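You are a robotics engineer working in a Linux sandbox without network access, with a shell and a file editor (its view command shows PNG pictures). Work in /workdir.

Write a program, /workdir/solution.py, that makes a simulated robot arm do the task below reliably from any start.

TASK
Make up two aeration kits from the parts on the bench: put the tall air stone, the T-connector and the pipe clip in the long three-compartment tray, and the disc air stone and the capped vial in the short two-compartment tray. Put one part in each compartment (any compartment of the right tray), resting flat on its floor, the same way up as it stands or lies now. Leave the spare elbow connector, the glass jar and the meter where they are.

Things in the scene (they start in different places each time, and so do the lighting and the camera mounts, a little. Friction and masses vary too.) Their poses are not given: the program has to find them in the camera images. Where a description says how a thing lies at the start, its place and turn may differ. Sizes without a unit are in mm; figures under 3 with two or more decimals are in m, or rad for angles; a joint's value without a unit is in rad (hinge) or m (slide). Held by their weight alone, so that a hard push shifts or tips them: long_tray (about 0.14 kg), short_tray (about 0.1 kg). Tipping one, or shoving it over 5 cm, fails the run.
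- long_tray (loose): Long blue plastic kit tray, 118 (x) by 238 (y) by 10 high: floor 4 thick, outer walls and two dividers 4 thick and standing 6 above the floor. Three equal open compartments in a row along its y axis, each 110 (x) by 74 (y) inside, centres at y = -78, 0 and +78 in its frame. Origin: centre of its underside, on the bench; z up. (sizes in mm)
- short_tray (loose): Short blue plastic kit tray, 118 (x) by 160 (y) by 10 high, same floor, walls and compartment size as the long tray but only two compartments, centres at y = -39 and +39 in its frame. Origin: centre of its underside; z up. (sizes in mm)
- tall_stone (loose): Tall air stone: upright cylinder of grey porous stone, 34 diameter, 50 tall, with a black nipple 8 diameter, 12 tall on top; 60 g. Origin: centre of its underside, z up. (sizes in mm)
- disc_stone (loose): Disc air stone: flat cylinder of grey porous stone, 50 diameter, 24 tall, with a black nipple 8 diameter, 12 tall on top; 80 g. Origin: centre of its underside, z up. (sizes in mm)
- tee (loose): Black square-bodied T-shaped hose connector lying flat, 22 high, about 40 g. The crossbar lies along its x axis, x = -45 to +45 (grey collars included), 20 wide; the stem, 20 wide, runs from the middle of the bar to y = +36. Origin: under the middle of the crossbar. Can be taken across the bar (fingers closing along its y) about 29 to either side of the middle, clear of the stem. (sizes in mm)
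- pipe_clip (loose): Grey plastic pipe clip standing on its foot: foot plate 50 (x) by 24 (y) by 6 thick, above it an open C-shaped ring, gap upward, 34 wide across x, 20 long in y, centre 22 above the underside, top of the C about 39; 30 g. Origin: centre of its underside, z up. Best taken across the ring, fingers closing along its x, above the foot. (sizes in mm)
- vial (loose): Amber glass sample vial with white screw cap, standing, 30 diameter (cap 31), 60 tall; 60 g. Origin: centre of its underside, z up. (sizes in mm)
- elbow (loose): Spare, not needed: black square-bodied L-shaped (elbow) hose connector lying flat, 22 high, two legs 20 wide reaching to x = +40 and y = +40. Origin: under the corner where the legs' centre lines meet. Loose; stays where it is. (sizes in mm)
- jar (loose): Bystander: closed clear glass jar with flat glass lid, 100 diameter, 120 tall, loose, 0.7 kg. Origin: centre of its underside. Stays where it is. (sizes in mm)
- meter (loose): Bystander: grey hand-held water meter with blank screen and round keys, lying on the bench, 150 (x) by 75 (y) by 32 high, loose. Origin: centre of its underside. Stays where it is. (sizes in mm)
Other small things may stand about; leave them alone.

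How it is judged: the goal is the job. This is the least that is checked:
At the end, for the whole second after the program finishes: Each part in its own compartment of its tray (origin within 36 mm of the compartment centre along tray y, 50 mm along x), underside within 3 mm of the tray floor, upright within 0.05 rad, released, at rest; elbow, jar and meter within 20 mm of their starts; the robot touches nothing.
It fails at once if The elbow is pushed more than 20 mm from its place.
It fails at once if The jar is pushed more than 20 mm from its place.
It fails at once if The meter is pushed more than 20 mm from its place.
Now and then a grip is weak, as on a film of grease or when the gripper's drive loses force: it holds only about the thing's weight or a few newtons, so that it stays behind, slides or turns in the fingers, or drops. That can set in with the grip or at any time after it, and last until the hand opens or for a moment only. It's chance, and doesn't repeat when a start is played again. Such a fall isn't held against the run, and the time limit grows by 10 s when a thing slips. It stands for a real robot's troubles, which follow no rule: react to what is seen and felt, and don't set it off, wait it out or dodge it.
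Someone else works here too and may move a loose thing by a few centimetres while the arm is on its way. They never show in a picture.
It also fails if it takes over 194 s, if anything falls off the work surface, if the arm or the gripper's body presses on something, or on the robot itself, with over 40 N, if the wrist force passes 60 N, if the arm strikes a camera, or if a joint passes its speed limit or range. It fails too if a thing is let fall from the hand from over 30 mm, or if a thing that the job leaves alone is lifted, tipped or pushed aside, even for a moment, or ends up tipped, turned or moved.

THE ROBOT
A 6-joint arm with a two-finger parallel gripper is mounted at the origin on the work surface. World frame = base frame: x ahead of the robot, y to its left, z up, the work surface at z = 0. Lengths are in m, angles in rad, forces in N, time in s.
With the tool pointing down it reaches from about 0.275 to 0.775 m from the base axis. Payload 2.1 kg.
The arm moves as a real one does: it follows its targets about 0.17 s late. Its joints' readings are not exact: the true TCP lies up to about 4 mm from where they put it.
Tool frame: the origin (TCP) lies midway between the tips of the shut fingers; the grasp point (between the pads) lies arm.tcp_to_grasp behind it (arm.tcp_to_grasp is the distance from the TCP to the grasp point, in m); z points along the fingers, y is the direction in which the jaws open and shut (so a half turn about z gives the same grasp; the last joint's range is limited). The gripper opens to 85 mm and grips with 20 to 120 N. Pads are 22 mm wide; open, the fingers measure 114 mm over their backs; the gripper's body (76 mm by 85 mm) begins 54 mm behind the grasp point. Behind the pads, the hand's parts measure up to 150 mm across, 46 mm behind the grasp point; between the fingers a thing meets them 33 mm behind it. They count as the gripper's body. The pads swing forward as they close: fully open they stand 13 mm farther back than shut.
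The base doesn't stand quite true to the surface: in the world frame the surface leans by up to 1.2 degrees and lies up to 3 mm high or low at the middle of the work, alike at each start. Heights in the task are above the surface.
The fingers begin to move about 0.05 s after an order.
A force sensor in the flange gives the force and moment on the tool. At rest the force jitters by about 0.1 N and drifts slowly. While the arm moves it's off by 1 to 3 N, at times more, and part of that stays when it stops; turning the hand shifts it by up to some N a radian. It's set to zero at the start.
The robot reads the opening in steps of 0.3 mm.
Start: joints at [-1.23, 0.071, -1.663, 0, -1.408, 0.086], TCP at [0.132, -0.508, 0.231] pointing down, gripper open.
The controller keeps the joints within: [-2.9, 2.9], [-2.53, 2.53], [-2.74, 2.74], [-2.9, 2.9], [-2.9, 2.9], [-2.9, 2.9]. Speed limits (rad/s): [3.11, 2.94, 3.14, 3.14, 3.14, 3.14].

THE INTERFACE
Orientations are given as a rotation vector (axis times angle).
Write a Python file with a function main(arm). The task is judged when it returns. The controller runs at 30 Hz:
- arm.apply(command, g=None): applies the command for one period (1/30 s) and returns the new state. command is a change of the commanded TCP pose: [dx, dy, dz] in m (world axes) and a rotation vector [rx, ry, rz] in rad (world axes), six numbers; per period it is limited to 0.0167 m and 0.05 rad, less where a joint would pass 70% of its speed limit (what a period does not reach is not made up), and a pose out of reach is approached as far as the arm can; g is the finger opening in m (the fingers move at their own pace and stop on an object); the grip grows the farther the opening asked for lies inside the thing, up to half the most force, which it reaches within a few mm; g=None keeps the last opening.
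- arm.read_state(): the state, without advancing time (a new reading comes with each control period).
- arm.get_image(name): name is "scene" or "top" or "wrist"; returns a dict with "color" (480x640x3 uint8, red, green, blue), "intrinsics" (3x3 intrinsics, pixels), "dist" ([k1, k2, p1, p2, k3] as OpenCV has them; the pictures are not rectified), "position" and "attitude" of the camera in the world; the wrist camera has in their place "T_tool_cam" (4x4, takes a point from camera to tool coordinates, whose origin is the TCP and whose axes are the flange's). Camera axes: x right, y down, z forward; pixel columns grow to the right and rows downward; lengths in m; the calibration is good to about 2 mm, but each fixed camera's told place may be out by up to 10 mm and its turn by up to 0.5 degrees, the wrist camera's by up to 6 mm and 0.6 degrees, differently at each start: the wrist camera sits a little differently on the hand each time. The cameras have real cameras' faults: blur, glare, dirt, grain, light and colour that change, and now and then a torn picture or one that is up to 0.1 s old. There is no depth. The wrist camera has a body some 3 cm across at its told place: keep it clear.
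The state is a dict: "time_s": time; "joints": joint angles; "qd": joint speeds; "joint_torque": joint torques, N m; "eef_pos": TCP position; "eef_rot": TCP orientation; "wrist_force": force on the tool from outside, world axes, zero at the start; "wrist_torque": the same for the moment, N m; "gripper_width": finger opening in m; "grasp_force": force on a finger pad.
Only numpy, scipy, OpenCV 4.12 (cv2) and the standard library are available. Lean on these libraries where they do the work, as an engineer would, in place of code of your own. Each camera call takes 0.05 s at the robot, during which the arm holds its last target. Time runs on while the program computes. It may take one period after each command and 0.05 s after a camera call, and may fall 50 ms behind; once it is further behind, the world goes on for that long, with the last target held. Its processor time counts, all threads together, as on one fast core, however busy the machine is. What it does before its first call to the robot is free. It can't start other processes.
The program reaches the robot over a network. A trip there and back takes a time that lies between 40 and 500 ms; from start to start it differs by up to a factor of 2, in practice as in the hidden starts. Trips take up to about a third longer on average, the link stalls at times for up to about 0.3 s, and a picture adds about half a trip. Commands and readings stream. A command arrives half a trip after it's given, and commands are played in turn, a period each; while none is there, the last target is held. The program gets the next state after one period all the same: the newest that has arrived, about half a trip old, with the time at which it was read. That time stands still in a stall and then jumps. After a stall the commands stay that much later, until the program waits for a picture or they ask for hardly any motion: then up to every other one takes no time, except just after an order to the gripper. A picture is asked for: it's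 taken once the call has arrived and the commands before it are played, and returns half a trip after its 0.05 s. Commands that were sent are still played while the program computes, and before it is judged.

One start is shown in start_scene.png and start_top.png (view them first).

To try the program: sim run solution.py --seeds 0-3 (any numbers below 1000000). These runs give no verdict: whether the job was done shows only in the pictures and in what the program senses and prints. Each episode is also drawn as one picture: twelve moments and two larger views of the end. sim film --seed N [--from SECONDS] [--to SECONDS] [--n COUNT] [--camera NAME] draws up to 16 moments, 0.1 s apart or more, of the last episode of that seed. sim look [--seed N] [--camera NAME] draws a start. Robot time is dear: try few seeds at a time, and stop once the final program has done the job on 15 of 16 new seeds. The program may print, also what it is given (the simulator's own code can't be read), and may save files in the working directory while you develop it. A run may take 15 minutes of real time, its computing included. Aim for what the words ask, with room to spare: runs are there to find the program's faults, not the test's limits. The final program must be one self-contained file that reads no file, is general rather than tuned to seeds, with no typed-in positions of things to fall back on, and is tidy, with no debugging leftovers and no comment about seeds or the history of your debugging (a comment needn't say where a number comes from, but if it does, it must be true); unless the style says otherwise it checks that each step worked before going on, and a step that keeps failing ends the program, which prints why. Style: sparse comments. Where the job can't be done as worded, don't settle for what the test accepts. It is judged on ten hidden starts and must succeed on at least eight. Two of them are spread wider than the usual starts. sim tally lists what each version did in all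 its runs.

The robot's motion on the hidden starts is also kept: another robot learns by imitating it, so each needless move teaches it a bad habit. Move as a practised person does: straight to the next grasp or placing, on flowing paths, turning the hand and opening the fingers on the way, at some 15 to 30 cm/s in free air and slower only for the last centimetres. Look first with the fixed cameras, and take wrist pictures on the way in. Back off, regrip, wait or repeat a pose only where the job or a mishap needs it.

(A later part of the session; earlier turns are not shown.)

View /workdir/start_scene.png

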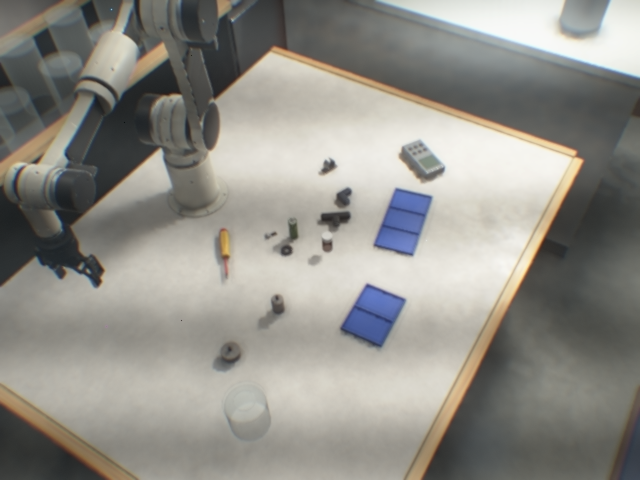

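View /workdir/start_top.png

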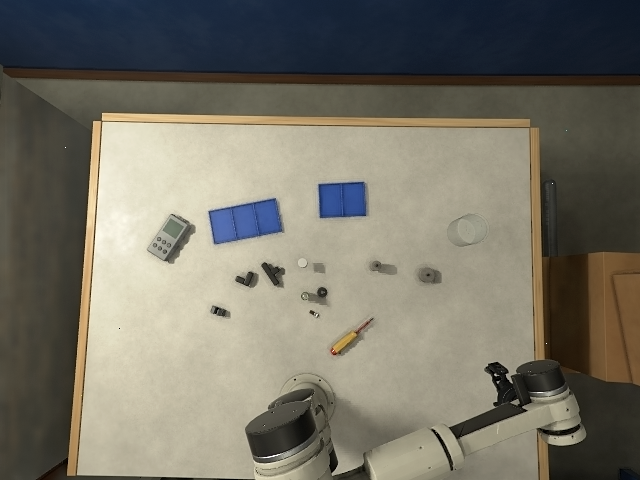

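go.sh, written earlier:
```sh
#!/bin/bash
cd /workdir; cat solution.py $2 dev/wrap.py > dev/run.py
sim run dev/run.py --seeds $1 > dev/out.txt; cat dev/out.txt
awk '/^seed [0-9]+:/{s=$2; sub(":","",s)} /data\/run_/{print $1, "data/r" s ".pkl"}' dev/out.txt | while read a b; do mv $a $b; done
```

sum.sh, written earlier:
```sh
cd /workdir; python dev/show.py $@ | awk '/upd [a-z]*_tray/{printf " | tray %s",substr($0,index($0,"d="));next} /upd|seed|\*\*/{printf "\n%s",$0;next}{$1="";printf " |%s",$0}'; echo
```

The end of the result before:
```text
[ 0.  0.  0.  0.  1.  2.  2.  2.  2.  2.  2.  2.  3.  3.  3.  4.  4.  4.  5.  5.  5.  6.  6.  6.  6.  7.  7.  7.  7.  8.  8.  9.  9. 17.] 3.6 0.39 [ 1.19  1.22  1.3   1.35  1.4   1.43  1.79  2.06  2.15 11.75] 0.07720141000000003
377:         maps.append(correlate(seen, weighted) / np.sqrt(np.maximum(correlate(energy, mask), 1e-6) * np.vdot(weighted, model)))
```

```bash
cd /workdir && sed -n 1,600p solution.py
```

```bash
cd /workdir && cat dev/t12.py; cat dev/go.sh; cat dev/sum.sh; ls pics | head -30; wc solution.py
```

```text
"""Sort five parts into two kit trays.

Things are found by matching drawings of their shapes to the pictures: first all of them
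with the fixed cameras, then each one with the wrist camera on the way in.
A hand pose is [x, y, z, yaw, tilt], the tilt being about the axis of the jaws.
"""
import itertools
from dataclasses import dataclass
from functools import partial

import cv2
import numpy as np
from scipy.spatial import cKDTree
from scipy.spatial.transform import Rotation as Rot

cv2.setNumThreads(1)

MM = 1e-3
PERIOD = 1 / 30
BENCH_PLANE = (0.006, -0.018, 0.007)  # height at the base, slopes along x and y; measured by touch
TRAY_FLOOR = 4 * MM
SPEED, TURN_SPEED, ACCEL = 0.28, 1.25, 0.9
CREEP_SPEED, CREEP_LEAD = 0.012, 2.6 * MM
HOVER = 0.09
FIRM = 25  # N on a pad
TRIES = 4


class Failure(Exception):
    """The job can't go on."""


class Mishap(Exception):
    """A step went wrong and can be tried again."""


def bench_z(xy):
    return BENCH_PLANE[0] + BENCH_PLANE[1] * xy[0] + BENCH_PLANE[2] * xy[1]


def rot_z(a):
    c, s = np.cos(a), np.sin(a)
    return np.array([[c, -s, 0], [s, c, 0], [0, 0, 1]])


def rot_y(a):
    c, s = np.cos(a), np.sin(a)
    return np.array([[c, 0, s], [0, 1, 0], [-s, 0, c]])


def tool_axes(pose):
    return rot_z(pose[3]) @ rot_y(pose[4]) * [1, -1, -1]


def wrap(a, period=2 * np.pi):
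    return (a + period / 2) % period - period / 2


def distance(a, b):
    return float(np.hypot(a[0] - b[0], a[1] - b[1]))


# ---------------------------------------------------------------- shapes, given in mm

# Colours are relative to the bench.
GREY, BLACK, SLATE = (.55, .55, .55), (.22, .22, .22), (.42, .42, .44)
WHITE, AMBER, GLASS = (1.15, 1.15, 1.15), (.78, .55, .45), (.9, .92, .92)
BENCH, BLUE, LIGHT_BLUE = (1, 1, 1), (.25, .35, .8), (.3, .42, .95)


def prism(outline, z0, z1, colour, side=0.7):
    """Faces (corners, normal, colour, shade when not facing up) of an extruded convex outline."""
    low, high = (np.c_[outline, np.full(len(outline), z)] for z in (z0, z1))
    centre = (low + high).mean(0) / 2
    walls = [np.array([low[i - 1], low[i], high[i], high[i - 1]]) for i in range(len(low))]
    faces = []
    for corners in [low, high] + walls:
        normal = np.cross(corners[1] - corners[0], corners[2] - corners[1])
        normal *= np.sign(normal @ (corners.mean(0) - centre)) / np.linalg.norm(normal)
        faces.append((corners, normal, colour, side))
    return faces


def box(x0, x1, y0, y1, *rest):
    return prism(np.array([[x0, y0], [x1, y0], [x1, y1], [x0, y1]], float), *rest)


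def cylinder(diameter, *rest):
    a = np.arange(16) * np.pi / 8
    return prism(diameter / 2 * np.c_[np.cos(a), np.sin(a)], *rest)


def moved(faces, turn, shift):
    return [(corners @ turn.T + shift, turn @ normal, *look) for corners, normal, *look in faces]


def clip_faces():
    segment = box(-7, 7, -9.5, 9.5, 14, 16.5, SLATE, 0.6)
    ring = [f for k in range(1, 8) for f in moved(segment, rot_y(k * np.pi / 4), (0, 0, 22))]
    return box(-25, 25, -12, 12, 0, 6, SLATE) + ring


def tray_faces(cells):
    half = 39 * cells + 2
    faces = box(-59, 59, -half, half, 0, 4, BLUE)
    for y in np.linspace(2 - half, half - 2, cells + 1):
        faces += box(-59, 59, y - 2, y + 2, 4, 10, LIGHT_BLUE, 0.5)
    for x in (-57, 57):
        faces += box(x - 2, x + 2, -half, half, 4, 10, LIGHT_BLUE, 0.5)
    return faces


@dataclass
class Grip:
    """Where the fingertips go in a shape's frame, the hand's yaw there (None: any), the width held."""
    tips: tuple
    yaw: float | None
    width: float


class Shape:
    """A thing in one way of resting. It looks the same after a turn by period (0: any turn)."""

    def __init__(self, faces, period, grips=(), stood=None, bonus=0.0):
        self.faces = sorted(faces, key=lambda f: f[0][:, 2].mean())
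        self.period, self.stood, self.bonus = period, stood, bonus
        self.grips = [Grip(np.array(tips) * MM, yaw, width * MM) for tips, yaw, width in grips]
        self.points = np.vstack([f[0] for f in self.faces]) * MM
        ends = np.cumsum([0] + [len(f[0]) for f in self.faces])
        self.spans = list(zip(ends[:-1], ends[1:]))
        self.anchors = self.points[ends[:-1]]
        self.normals = np.array([f[1] for f in self.faces])
        self.colours = [tuple(160 * np.array(colour) * (side + (1 - side) * max(normal[2], 0)))
                        for _, normal, colour, side in self.faces]
        self.height = self.points[:, 2].max()
        self.radius = np.linalg.norm(self.points[:, :2], axis=1).max()
        edges = np.vstack([np.linspace(a, b, 2 + int(np.linalg.norm(a - b) / 6)) for corners, *_ in faces
                           for a, b in zip(corners, np.roll(corners, 1, 0))])
        self.cloud = edges[np.unique(np.rint(edges / 4), axis=0, return_index=True)[1]] * MM

    def yaws(self, step):
        return np.linspace(0, self.period, round(self.period / step), False) if self.period else np.zeros(1)

    def toppled(self, middle, radius, width, shadow=()):
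        """The same thing on its side, top towards +x. Its stood maps points back to the upright frame.

        One that lies in its own shadow shows fewer edges, so its score gets a bonus.
        """
        turn, shift = rot_y(np.pi / 2) @ rot_z(np.pi / 2), np.array([-middle, 0, radius])
        faces = moved(self.faces, turn, shift) + list(shadow)
        return Shape(faces, 2 * np.pi, [((-4, 0, 13), 0, width)], (turn, shift * MM), 0.1 * bool(shadow))


SHAPES = {
    "tall_stone": Shape(cylinder(34, 0, 50, GREY) + cylinder(8, 50, 62, BLACK), 0, [((0, 0, 23), None, 34)]),
    "disc_stone": Shape(cylinder(50, 0, 24, GREY) + cylinder(8, 24, 36, BLACK), 0, [((0, 0, 8), None, 50)]),
    "vial": Shape(cylinder(30, 0, 48, AMBER) + cylinder(31, 48, 60, WHITE), 0, [((0, 0, 23), None, 31)]),
    "tee": Shape(box(-42, 42, -9.5, 9.5, 0, 21, BLACK) + box(-9, 9, 9.5, 34, 0, 21, BLACK), 2 * np.pi,
                 [((0, 12, 9), 0, 44), ((29, 0, 8), 0, 20), ((-29, 0, 8), 0, 20)]),
    "pipe_clip": Shape(clip_faces(), np.pi, [((0, 0, 13), np.pi / 2, 34), ((0, 0, 13), 0, 20)]),
    "elbow": Shape(box(-9.5, 38, -9.5, 9.5, 0, 21, BLACK) + box(-9.5, 9.5, 9.5, 38, 0, 21, BLACK), 2 * np.pi),
    "meter": Shape(box(-75, 75, -37.5, 37.5, 0, 32, SLATE), np.pi),
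    "jar": Shape(cylinder(100, 0, 120, GLASS, 1), 0),
    "long_tray": Shape(tray_faces(3), np.pi),
    "short_tray": Shape(tray_faces(2), np.pi),
}
TOPPLED = {
    "tall_stone": SHAPES["tall_stone"].toppled(34, 17, 34),
    "vial": SHAPES["vial"].toppled(38, 15, 30),
    "pipe_clip": SHAPES["pipe_clip"].toppled(26, 11, 34, moved(cylinder(30, 0, 1, BLACK), np.eye(3), (-4, 0, 0))),
}
KITS = {"long_tray": ("tall_stone", "pipe_clip", "tee"), "short_tray": ("disc_stone", "vial")}
PARTS = [name for kit in KITS.values() for name in kit]
TRAY_HALF = {"long_tray": np.array([0.059, 0.119]), "short_tray": np.array([0.059, 0.080])}
CELL_HALF, CELL_PITCH = np.array([0.055, 0.037]), 0.078


def postures(name):
    return [table[name] for table in (SHAPES, TOPPLED) if name in table]


@dataclass
class Thing:
    shape: Shape
    xy: np.ndarray
    yaw: float = 0.0
    score: float = 0.0
    lift: float = 0.0

    def to_world(self, points):
        return points @ rot_z(self.yaw).T + [*self.xy, bench_z(self.xy) + self.lift]

    def to_local(self, xy):
        return (xy - self.xy) @ rot_z(self.yaw)[:2, :2]

    def covers(self, xy, half):
        return (abs(self.to_local(xy)) < half).all(-1)


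def tip_setback(width):
    """How far the fingertips stand behind the TCP: they swing on links 57 mm long."""
    return 0.94 * (56.9 * MM - np.sqrt((57.1 * MM) ** 2 - (width / 2 - 4.9 * MM) ** 2))


def finger_boxes(width):
    """Boxes (low corner, high corner) in the tool frame round the pads and their links."""
    y, tip = width / 2 / MM, -tip_setback(width) / MM
    finger = [((-11, y, -80), (11, y + 8, tip)), ((-11, y, -80), (11, y + 15, tip - 12)),
              ((-16, y, -110), (16, y + 33, tip - 42)), ((-19, 0.8 * y, -100), (19, y + 20, tip - 60)),
              ((-20, 20, -125), (20, 68, -85))]
    return np.array(finger + [((a[0], -b[1], a[2]), (b[0], -a[1], b[2])) for a, b in finger]) * MM


PALM_BOX = np.array([((-10, -45, -110), (10, 45, -72))]) * MM
BODY_WRIST_CAMERA_BOXES = np.array([((-38, -43, -130), (38, 43, -72)), ((-50, -50, -330), (50, 50, -150)),
                                    ((40, -5, -165), (95, 40, -120))]) * MM


# ---------------------------------------------------------------- vision

class View:
    """A picture, divided by the local bench colour, with its camera's pose."""

    def __init__(self, shot, centre, axes, blur, window):
        self.K, self.dist, self.raw = shot["intrinsics"], shot["dist"], shot["color"]
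        self.centre, self.axes, self.blur = np.array(centre), axes, blur
        small = cv2.medianBlur(cv2.resize(self.raw, None, fx=.25, fy=.25, interpolation=cv2.INTER_AREA), 5)
        bench = cv2.morphologyEx(small, cv2.MORPH_CLOSE, np.ones((window, window), "u1"))
        bench = cv2.resize(cv2.blur(bench.astype("f4"), (window // 4,) * 2), self.raw.shape[1::-1])
        self.image = (self.raw + np.float32(2)) / (bench + 2)
        self.valid = np.ones(self.raw.shape[:2], "f4")

    def project(self, points):
        p = (points - self.centre) @ self.axes
        p = p[..., :2] / np.maximum(p[..., 2:], 1e-3)
        p *= 1 + self.dist[0] * (p * p).sum(-1, keepdims=True)
        return (p * self.K.diagonal()[:2] + self.K[:2, 2]).astype("f4")

    def sample(self, image, points):
        return cv2.remap(image, self.project(points), None, cv2.INTER_LINEAR)


def fixed_view(shot, blur):
    return View(shot, shot["position"], Rot.from_rotvec(shot["attitude"]).as_matrix(), blur, 13)


def wrist_view(shot, mount, position, axes, width):
    view = View(shot, mount[:3, 3], mount[:3, :3], 0, 71)
    for corners in np.vstack([finger_boxes(width), PALM_BOX]) + np.array([[-MM], [MM]]):
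        outline = view.project(np.array(list(itertools.product(*corners.T))))
        cv2.fillConvexPoly(view.valid, cv2.convexHull(outline.astype("i4")), 0)
    view.valid[[0, 1, -2, -1]] = view.valid[:, [0, 1, -2, -1]] = 0
    view.centre, view.axes = position + axes @ view.centre, axes @ view.axes
    return view


def fit_mount(shot, width):
    """The wrist camera's mount, shifted until the pads' outlines fit the picture, and the fit's quality."""
    mount = shot["T_tool_cam"].copy()
    view = View(shot, mount[:3, 3], mount[:3, :3], 0, 49)
    points, normals = [], []
    for side in (-1, 1):
        near = np.array([11 * MM, side * width / 2, -tip_setback(width)])
        far, back = near * [-1, 1, 1], near + [0, side * 6 * MM, 0]
        middle = view.project((far + back) / 2 - [0, 0, 10 * MM])
        for a, b in ((near, far), (near, back), (far, far - [0, 0, 20 * MM]), (back, back - [0, 0, 8 * MM])):
            normal = (view.project(b) - view.project(a))[::-1] * [1, -1]
            normals += [normal * np.sign(normal @ (view.project(a) - middle)) / np.linalg.norm(normal)] * 8
            points += list(np.linspace(a, b, 10)[1:-1])
    image = cv2.GaussianBlur(grey(view.raw.astype("f4")), (0, 0), 1)
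    slope = cv2.merge(slopes(8 * image / np.percentile(image[::4, ::4], 80)))
    shift = np.zeros(3)
    for step in (1.5 * MM, 0.4 * MM):
        shifts = shift + step * np.array(list(itertools.product(range(-5, 6), repeat=3)))
        fits = np.tanh((view.sample(slope, np.array(points) - shifts[:, None]) * normals).sum(2)).mean(1)
        shift = shifts[fits.argmax()]
    mount[:3, 3] += shift
    return mount, fits.max()


def grid(xy, z, half, res):
    """Points of a level plane; rows run along x, columns along y."""
    x, y = np.meshgrid(*(c + np.arange(-h, h + 1) * res for c, h in zip(xy, half)), indexing="ij")
    return np.dstack([x, y, np.full(x.shape, z)])


def bench_grid(height, res):
    points = grid((0.52, 0), height, (int(0.34 / res), int(0.62 / res)), res)
    points[..., 2] += bench_z(points.transpose(2, 0, 1))
    return points


def lay_out(view, guess, reach, res):
    """The picture round a guess and its valid part, laid on the level plane at the shape's mid-height.

    Also the camera's place relative to the guess, and half the size of a drawing in cells.
    """
    shape, z = guess.shape, bench_z(guess.xy) + guess.lift
    eye = view.centre - [*guess.xy, z]
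    lean = (np.hypot(*eye[:2]) + shape.radius) / (eye[2] - shape.height)
    half = int((shape.radius + min(lean, 2.5) * shape.height / 2) / res) + 4
    uv = view.project(grid(guess.xy, z + shape.height / 2, half + np.rint(np.full(2, reach) / res).astype(int), res))
    image, valid = (cv2.remap(a, uv, None, cv2.INTER_LINEAR, borderMode=cv2.BORDER_REPLICATE)
                    for a in (view.image, view.valid))
    return cv2.GaussianBlur(image, (0, 0), 0.6), valid, eye, half


def draw(shape, eye, yaw, half, res, ground=BENCH, scale=1.0):
    """The shape and its cover as seen from eye, laid on the plane at its mid-height."""
    turn = rot_z(yaw)
    p = scale * shape.points @ turn.T
    p = eye[:2] + (p[:, :2] - eye[:2]) * (eye[2] - shape.height / 2) / (eye[2] - p[:, 2:])
    p = np.rint(((p[:, ::-1] / res + half) * 3 + 1) * 16).astype("i4")
    size = 2 * half + 1
    canvas = np.empty((3 * size, 3 * size, 4), "u1")
    cv2.rectangle(canvas, (0, 0), (3 * size, 3 * size), (*(160.0 * c for c in ground), 0), -1)
    for k in np.flatnonzero(((eye @ turn - shape.anchors) * shape.normals).sum(1) > 0):
        cv2.fillConvexPoly(canvas, p[slice(*shape.spans[k])], (*shape.colours[k], 160), cv2.LINE_8, 4)
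    canvas = cv2.resize(canvas, (size, size), interpolation=cv2.INTER_AREA).astype("f4") / 160
    return canvas[..., :3], canvas[..., 3]


def grey(image):
    return cv2.transform(image, np.full((1, 3), 1 / 3))


def slopes(image):
    return cv2.Sobel(image, -1, 1, 0, scale=1 / 8), cv2.Sobel(image, -1, 0, 1, scale=1 / 8)


def correlate(image, template):
    return cv2.matchTemplate(image, template, cv2.TM_CCORR)


def shading(image):
    """Features for distant things on the bench: signed edges and redness."""
    gx, gy = slopes(grey(image))
    gain = 1 / np.sqrt(np.sqrt(gx * gx + gy * gy + 0.03 ** 2))
    return cv2.merge([gx * gain, gy * gain, image[..., 0] - image[..., 1]])


def blue_edges(image):
    """Features for a tray: edges in blueness, which shadows lack, and in brightness."""
    gx, gy = slopes(np.maximum(image[..., 2] - image[..., 0], 0) / (image[..., 2] + 0.1))
    gain = 1 / np.sqrt(np.sqrt(gx * gx + gy * gy + 0.03 ** 2))
    return np.dstack([gx * gain, gy * gain, 0.6 * shading(image)[..., :2]])


def faint_edges(image):
    """Features for clear glass: weak but sharp edges, without the slopes of soft shadows."""
    gx, gy = slopes(grey(image - cv2.GaussianBlur(image, (0, 0), 2.5)))
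    gain = (gx * gx + gy * gy + 0.01 ** 2) ** -0.35
    return cv2.merge([gx * gain, gy * gain])


def edges(image, signed):
    """Features for close things: edge directions, evened out for contrast, and perhaps their signs."""
    gx, gy = slopes(image)
    a, b = grey(gx * gx - gy * gy), grey(2 * gx * gy)
    strength = np.hypot(a, b) + 0.015 ** 2
    level = 1 / np.sqrt(cv2.GaussianBlur(strength, (0, 0), 1.6))
    gain = level / np.sqrt(strength)
    return cv2.merge([a * gain, b * gain] + [0.5 * grey(g) * level for g in (gx, gy) if signed])


def likeness(view, guess, yaws, reach, res, features=shading):
    """Correlation of the drawn shape with the picture, for each yaw and each shift up to reach."""
    image, valid, eye, half = lay_out(view, guess, reach, res)
    seen = features(image) * valid[..., None]
    energy = np.einsum("ijk,ijk->ij", seen, seen) + np.float32(0.02 ** 2)
    maps = []
    for yaw in yaws:
        drawn, cover = draw(guess.shape, eye, yaw, half, res)
        mask = np.minimum(cv2.GaussianBlur(cover, (0, 0), 1.5) * 5, 1)
        model = features(cv2.GaussianBlur(drawn, (0, 0), max(0.7, view.blur / res)))
        weighted = model * mask[..., None]
        maps.append(correlate(seen, weighted) / np.sqrt(np.maximum(correlate(energy, mask), 1e-6) * np.vdot(weighted, model)))
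    return np.array(maps)


glass_likeness = partial(likeness, features=faint_edges)
tray_likeness = partial(likeness, features=blue_edges)


def edge_share(view, guess, yaws, reach, res):
    """The share of the drawn shape's edges that the picture shows, for each yaw and shift.

    A shadow cast towards the camera has the thing's outline too, but has no bare bench behind it.
    """
    image, valid, eye, half = lay_out(view, guess, reach, res)
    on_bench = not guess.lift
    seen = edges(image, on_bench) * valid[..., None]
    light = grey(image)
    dark = np.clip((0.88 - light / cv2.dilate(light, np.ones((int(0.024 / res),) * 2, "u1"))) / 0.15, 0, 1) * valid
    away = -eye[1::-1] / max(np.hypot(*eye[:2]), MM) * 3.5
    maps = []
    for yaw in yaws:
        # Bevels and blur make the parts look slightly smaller than they are.
        drawn, cover = draw(guess.shape, eye, yaw, half, res, BENCH if on_bench else BLUE, 0.97)
        model = edges(cv2.GaussianBlur(drawn, (0, 0), 0.7), on_bench)
        weight = np.einsum("ijk,ijk->ij", model, model)
        share = correlate(seen, model) / np.maximum(correlate(valid, weight), 0.7 * weight.sum())
        if on_bench:
            behind = cv2.warpAffine(cover, np.c_[np.eye(2), away], cover.shape) * (1 - cv2.dilate(cover, None))
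            share -= 0.18 * correlate(dark, behind) / max(behind.sum(), 1)
        maps.append(share + guess.shape.bonus)
    return np.array(maps)


def joint_maps(views, guess, yaws, reach, res, scorer):
    """The views' mean score; all but the first may be off by a few mm."""
    first, *others = (scorer(v, guess, yaws, reach, res) for v in views)
    slack = np.ones((2 * round(4 * MM / res) + 1,) * 2, "u1")
    return np.mean([first] + [[cv2.dilate(m, slack) for m in maps] for maps in others], axis=0)


def search(views, guess, yaws, reach, res, count, scorer=likeness):
    """The best separate matches round a guess."""
    maps = joint_maps(views, guess, yaws, reach, res, scorer)
    best = maps.max(0)
    cells = np.argwhere(best == cv2.dilate(best, np.ones((7, 7), "u1")))
    return [Thing(guess.shape, guess.xy + ((i, j) - np.array(best.shape) // 2) * res,
                  yaws[maps[:, i, j].argmax()], float(best[i, j]), guess.lift)
            for i, j in cells[np.argsort(-best[tuple(cells.T)])[:count]]]


def refine(views, guess, reach, res, turn, scorer=likeness):
    """The best match close to a guess, interpolated between the poses tried."""
    yaws = guess.yaw + turn * np.arange(-2, 3) if guess.shape.period and turn else [guess.yaw]
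    maps = joint_maps(views, guess, yaws, reach, res, scorer)
    index = np.array(np.unravel_index(maps.argmax(), maps.shape))
    top, fine = maps[tuple(index)], index.astype(float)
    for axis, step in enumerate(np.eye(3, dtype=int)):
        if 0 < index[axis] < maps.shape[axis] - 1:
            a, b = maps[tuple(index - step)], maps[tuple(index + step)]
            fine[axis] += (b - a) / (2 * (2 * top - a - b) + 1e-9)
    return Thing(guess.shape, guess.xy + (fine[1:] - np.array(maps.shape[1:]) // 2) * res,
                 float(np.interp(fine[0], np.arange(len(yaws)), yaws)), float(top), guess.lift)


def close_matches(view, guess, yaws, reach, allowed, count):
    """The best matches in a wrist view at allowed places, best first."""
    rough = [t for t in search([view], guess, yaws, reach, 2 * MM, 12, edge_share) if allowed(t.xy)][:count]
    rough = rough[:1] + [t for t in rough[1:] if t.score > 0.8 * rough[0].score]
    return by_score(refine([view], t, 3.3 * MM, 1.1 * MM, 0.07, edge_share) for t in rough)


def shift_between(before, after, shape, corners):
    """How many pixels a thing with these corners has moved down between two wrist views, and the match's score."""
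    reach = 14
    mask = np.zeros_like(after.valid)
    for a, b in shape.spans:
        cv2.fillConvexPoly(mask, np.rint(corners[a:b]).astype("i4"), 1)
    x, y, w, h = cv2.boundingRect(corners)
    window = np.s_[y - reach - 4:y + h + reach + 4, x - reach - 4:x + w + reach + 4]
    inner = np.s_[reach:-reach, reach:-reach]
    valid = cv2.erode(before.valid[window] * after.valid[window], None)
    mask = (cv2.dilate(mask[window], None, iterations=3) * valid)[inner]
    old, new = (edges(cv2.GaussianBlur(v.image[window], (0, 0), 1.0), False) * valid[..., None]
                for v in (before, after))
    old = old[inner] * mask[..., None]
    energy = np.maximum(correlate((new * new).sum(2), mask), 1e-6)
    _, score, _, best = cv2.minMaxLoc(correlate(new, old) / np.sqrt(energy * np.vdot(old, old)))
    return best[1] - reach, score


def by_score(things):
    return sorted(things, key=lambda t: -t.score)


def find_trays(view):
    """Blue rectangles of the trays' sizes."""
    red, green, blue = cv2.split(cv2.GaussianBlur(view.raw.astype("f4"), (0, 0), 0.8) + 4)
    res = 2 * MM
    points = bench_grid(6 * MM, res)
    blueness = view.sample(np.log(blue / red), points)
    blueness -= np.median(blueness[::4, ::4])
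    found = {}
    for level in np.percentile(blueness[::2, ::2], 98) * np.array([0.5, 0.35, 0.25, 0.65]):
        mask = cv2.morphologyEx((blueness > level).astype("u1"), cv2.MORPH_OPEN, np.ones((7, 7), "u1"))
        for contour in cv2.findContours(mask, cv2.RETR_EXTERNAL, cv2.CHAIN_APPROX_SIMPLE)[0]:
            middle, sides, angle = cv2.minAreaRect(contour)
            yaw = wrap(-np.radians(angle) + (np.pi / 2 if sides[0] <= sides[1] else 0), np.pi)
            for name, half in TRAY_HALF.items():
                misfit = abs(np.sort(sides) * res - 2 * half).sum()
                if misfit < 0.03 and (name not in found or -misfit > found[name].score):
                    found[name] = Thing(SHAPES[name], points[0, 0, :2] + np.array(middle[::-1]) * res, yaw, -misfit)
    return found


def align(view, seen, wanted):
    """Move a camera so that the points it saw fall on their wanted places."""
    a, b = seen @ [1, 1j], wanted @ [1, 1j]
    gain = 1 + 0.7 * ((b[0] - b[1]) / (a[0] - a[1]) - 1) if len(a) > 1 else 1
    centre = b.mean() + gain * (complex(*view.centre[:2]) - a.mean())
    view.centre = np.array([centre.real, centre.imag, view.centre[2] * abs(gain)])
    view.axes = rot_z(np.angle(gain)) @ view.axes


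def candidates(views, shape, free, count, scorer=likeness):
    """The likeliest poses of a shape on the bench, at places that free accepts."""
    res = 10 * MM if shape.radius > 0.06 else 4.5 * MM if shape.radius > 0.035 else 3.5 * MM
    found = []
    for y in (-0.45, -0.15, 0.15, 0.45):
        found += search(views[:1] if shape.period > np.pi else views, Thing(shape, np.array([0.47, y])),
                        shape.yaws(0.42), (0.29, 0.153), res, 25, scorer)
    apart = []
    for thing in by_score(found):
        if len(apart) < count and 0.24 < np.hypot(*thing.xy) < 0.9 and free(thing.xy):
            if all(distance(thing.xy, t.xy) > 0.035 for t in apart):
                apart.append(thing)
    return by_score(refine(views, t, 1.5 * res, 0.55 * res, 0.14, scorer) for t in apart)


def find_clutter(views, things):
    """Points above the bench that stand out in both fixed views and belong to no known thing."""
    odd = [cv2.GaussianBlur(abs((v.raw + np.float32(2)) / (cv2.medianBlur(v.raw, 25) + np.float32(2)) - 1).max(2),
                            (0, 0), 0.7) for v in views]
    levels = np.array([bench_grid(z * MM, 5 * MM) for z in (8, 20, 32, 44, 56)])
    filled = np.logical_and.accumulate([np.minimum(*(v.sample(o, level) for v, o in zip(views, odd))) > 0.16
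                                        for level in levels])
    xy = levels[0, ..., :2]
    known = cKDTree(np.vstack([t.to_world(t.shape.cloud)[:, :2] for t in things.values()]))
    ground = filled[1] & (np.hypot(xy[..., 0], xy[..., 1]) > 0.22)
    ground[ground] = known.query(xy[ground])[0] > 16 * MM
    for name, half in (*TRAY_HALF.items(), ("meter", (0.1, 0.065)), ("jar", 0.04)):
        ground &= ~things[name].covers(xy, half)
    count, labels = cv2.connectedComponents(ground.astype("u1"))
    for patch in (labels == k for k in range(1, count)):
        is_shadow = any(distance(xy[patch].mean(0), things[n].xy) < 0.056 for n in ("tall_stone", "vial"))
        if is_shadow or patch.sum() < 4:
            ground &= ~patch
    return levels[1:][filled[1:] & ground] + [0, 0, 10 * MM]


def survey(views):
    """All known things from the top and scene views, or None if some are missing."""
    top, scene = (find_trays(v) for v in views)
    common = [n for n in top if n in scene]
    if not common or len(top | scene) < 2:
        return None
    seen = [np.array([trays[n].xy for n in common]) for trays in (top, scene)]
    for view, points in zip(views, seen):
        align(view, points, 0.6 * seen[0] + 0.4 * seen[1])
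    things = find_trays(views[0])
    if len(things) < 2:
        things = find_trays(views[1]) | things
    if len(things) < 2:
        return None
    taken = [(things[n], half + 0.01) for n, half in TRAY_HALF.items()]

    def free(xy):
        return not any(thing.covers(xy, half) for thing, half in taken)

    things["meter"] = candidates(views, SHAPES["meter"], free, 2)[0]
    taken.append((things["meter"], (0.085, 0.047)))
    names = PARTS + ["elbow"]
    options = [candidates(views, SHAPES[n], free, 8 if n == "pipe_clip" else 4) for n in names]
    choices = sorted(itertools.product(*options), key=lambda c: -sum(t.score for t in c))
    apart = (c for c in choices if all(distance(a.xy, b.xy) > 0.048 for a, b in itertools.combinations(c, 2)))
    choice = next(apart, None)
    if choice is None or min(t.score for t in choice) < 0.5:
        return None
    things.update(zip(names, choice))
    taken = [(thing, np.add(half, 0.03)) for thing, half in taken] + [(t, 0.055) for t in choice]
    things["jar"] = candidates(views, SHAPES["jar"], free, 3, glass_likeness)[0]
    return things


# ---------------------------------------------------------------- motion

def trajectory(waypoints, brake):
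    """One pose per period along the waypoints, with rounded corners and limited speed and acceleration."""
    scale = np.array([1, 1, 1, 0.12, 0.12])
    corners = [np.array(waypoints[0]) * scale]
    for p in waypoints[1:]:
        if np.linalg.norm(p * scale - corners[-1]) > 0.2 * MM:
            corners.append(p * scale)
    if len(corners) < 2:
        return np.array(waypoints[-1:])
    path, u = [corners[0]], np.linspace(0, 1, 40)[:, None]
    for k in range(1, len(corners) - 1):
        cuts = []
        for other in (k - 1, k + 1):
            leg = corners[other] - corners[k]
            share = 0.98 if other in (0, len(corners) - 1) else 0.49
            cuts.append(corners[k] + leg * min(share, (0.055 if not leg[:2].any() else 0.08) / np.linalg.norm(leg)))
        path += list((1 - u) ** 2 * cuts[0] + 2 * u * (1 - u) * corners[k] + u ** 2 * cuts[1])
    path = np.array(path + [corners[-1]])
    along = np.r_[0, np.cumsum(np.linalg.norm(np.diff(path, axis=0), axis=1))]
    s, ds = np.linspace(0, along[-1], 8 + int(along[-1] / (3 * MM)), retstep=True)
    path = np.array([np.interp(s, along, column) for column in path.T]).T
    tangent = np.gradient(path, ds, axis=0)
    bend = np.linalg.norm(np.gradient(tangent, ds, axis=0), axis=1)
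    speed = 1 / np.max([np.linalg.norm(tangent[:, :3], axis=1) / SPEED, np.sqrt(bend / (1.5 * ACCEL)),
                        np.linalg.norm((tangent / scale)[:, 3:], axis=1) / TURN_SPEED], axis=0)
    speed[[0, -1]] = 0
    gap = s[:, None] - s
    speed = np.sqrt((speed ** 2 + 2 * np.where(gap > 0, ACCEL * gap, -brake * gap)).min(1))
    times = np.r_[0, np.cumsum(2 * ds / (speed[1:] + speed[:-1]))]
```

```text
import sys; sys.path.insert(0,'dev'); sys.path.insert(0,'.')
src=open('dev/t10.py').read(); exec(src[:src.index('for sd in range(6')])
from multiprocessing import Pool
def run(sd):
    ev,vw=load(sd); R={}; rng=np.random.default_rng(sd); j=Job.__new__(Job); bad=[]
    for e in ev:
        if e[0]=='ref' and 'tray' in e[6]['shape']:
            T=thing(e[6]); v=vw(e[2]); n=e[6]['shape']; j.things={n:T}; t0=time.process_time(); r=j.sight_tray(v,n); dt=time.process_time()-t0; R.setdefault(n,[]).append(np.r_[r.xy*1e3,r.yaw*100,r.score])
            for k in range(3):
                j.things={n:Thing(T.shape,T.xy+rng.uniform(-.035,.035,2),T.yaw+rng.uniform(-.2,.2))}; q=j.sight_tray(v,n); bad.append(distance(q.xy,r.xy)*1e3)
    return [(np.hypot(*np.ptp(np.array(x),axis=0)[:2]),np.ptp(np.array(x)[:,2]),np.array(x)[:,3].min()) for x in R.values()],bad,dt
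O=Pool(4).map(run,[*range(100,109),2,3,4,5,18,19,20,21,22,23])
a=np.array([x for o in O for x in o[0]]); print(np.sort(a[:,0]).round(),a[:,1].max().round(1),a[:,2].min().round(2),np.sort(sum((o[1] for o in O),[]))[-10:],O[0][2])
#!/bin/bash
cd /workdir; cat solution.py $2 dev/wrap.py > dev/run.py
sim run dev/run.py --seeds $1 > dev/out.txt; cat dev/out.txt
awk '/^seed [0-9]+:/{s=$2; sub(":","",s)} /data\/run_/{print $1, "data/r" s ".pkl"}' dev/out.txt | while read a b; do mv $a $b; done
cd /workdir; python dev/show.py $@ | awk '/upd [a-z]*_tray/{printf " | tray %s",substr($0,index($0,"d="));next} /upd|seed|\*\*/{printf "\n%s",$0;next}{$1="";printf " |%s",$0}'; echo
film_100_100.png
film_100_101.png
film_100_102.png
film_100_103.png
film_100_104.png
film_100_105.png
film_103_106.png
film_103_107.png
film_103_108.png
film_25_1.png
film_26_1.png
film_27_1.png
film_28_2.png
film_72_2.png
film_72_3.png
film_72_4.png
film_72_5.png
film_84_10.png
film_84_11.png
film_84_12.png
film_84_13.png
film_84_14.png
film_84_15.png
film_84_16.png
film_84_17.png
film_84_6.png
film_84_7.png
film_84_8.png
film_84_9.png
film_88_18.png
 1154  6894 55008 solution.py
```

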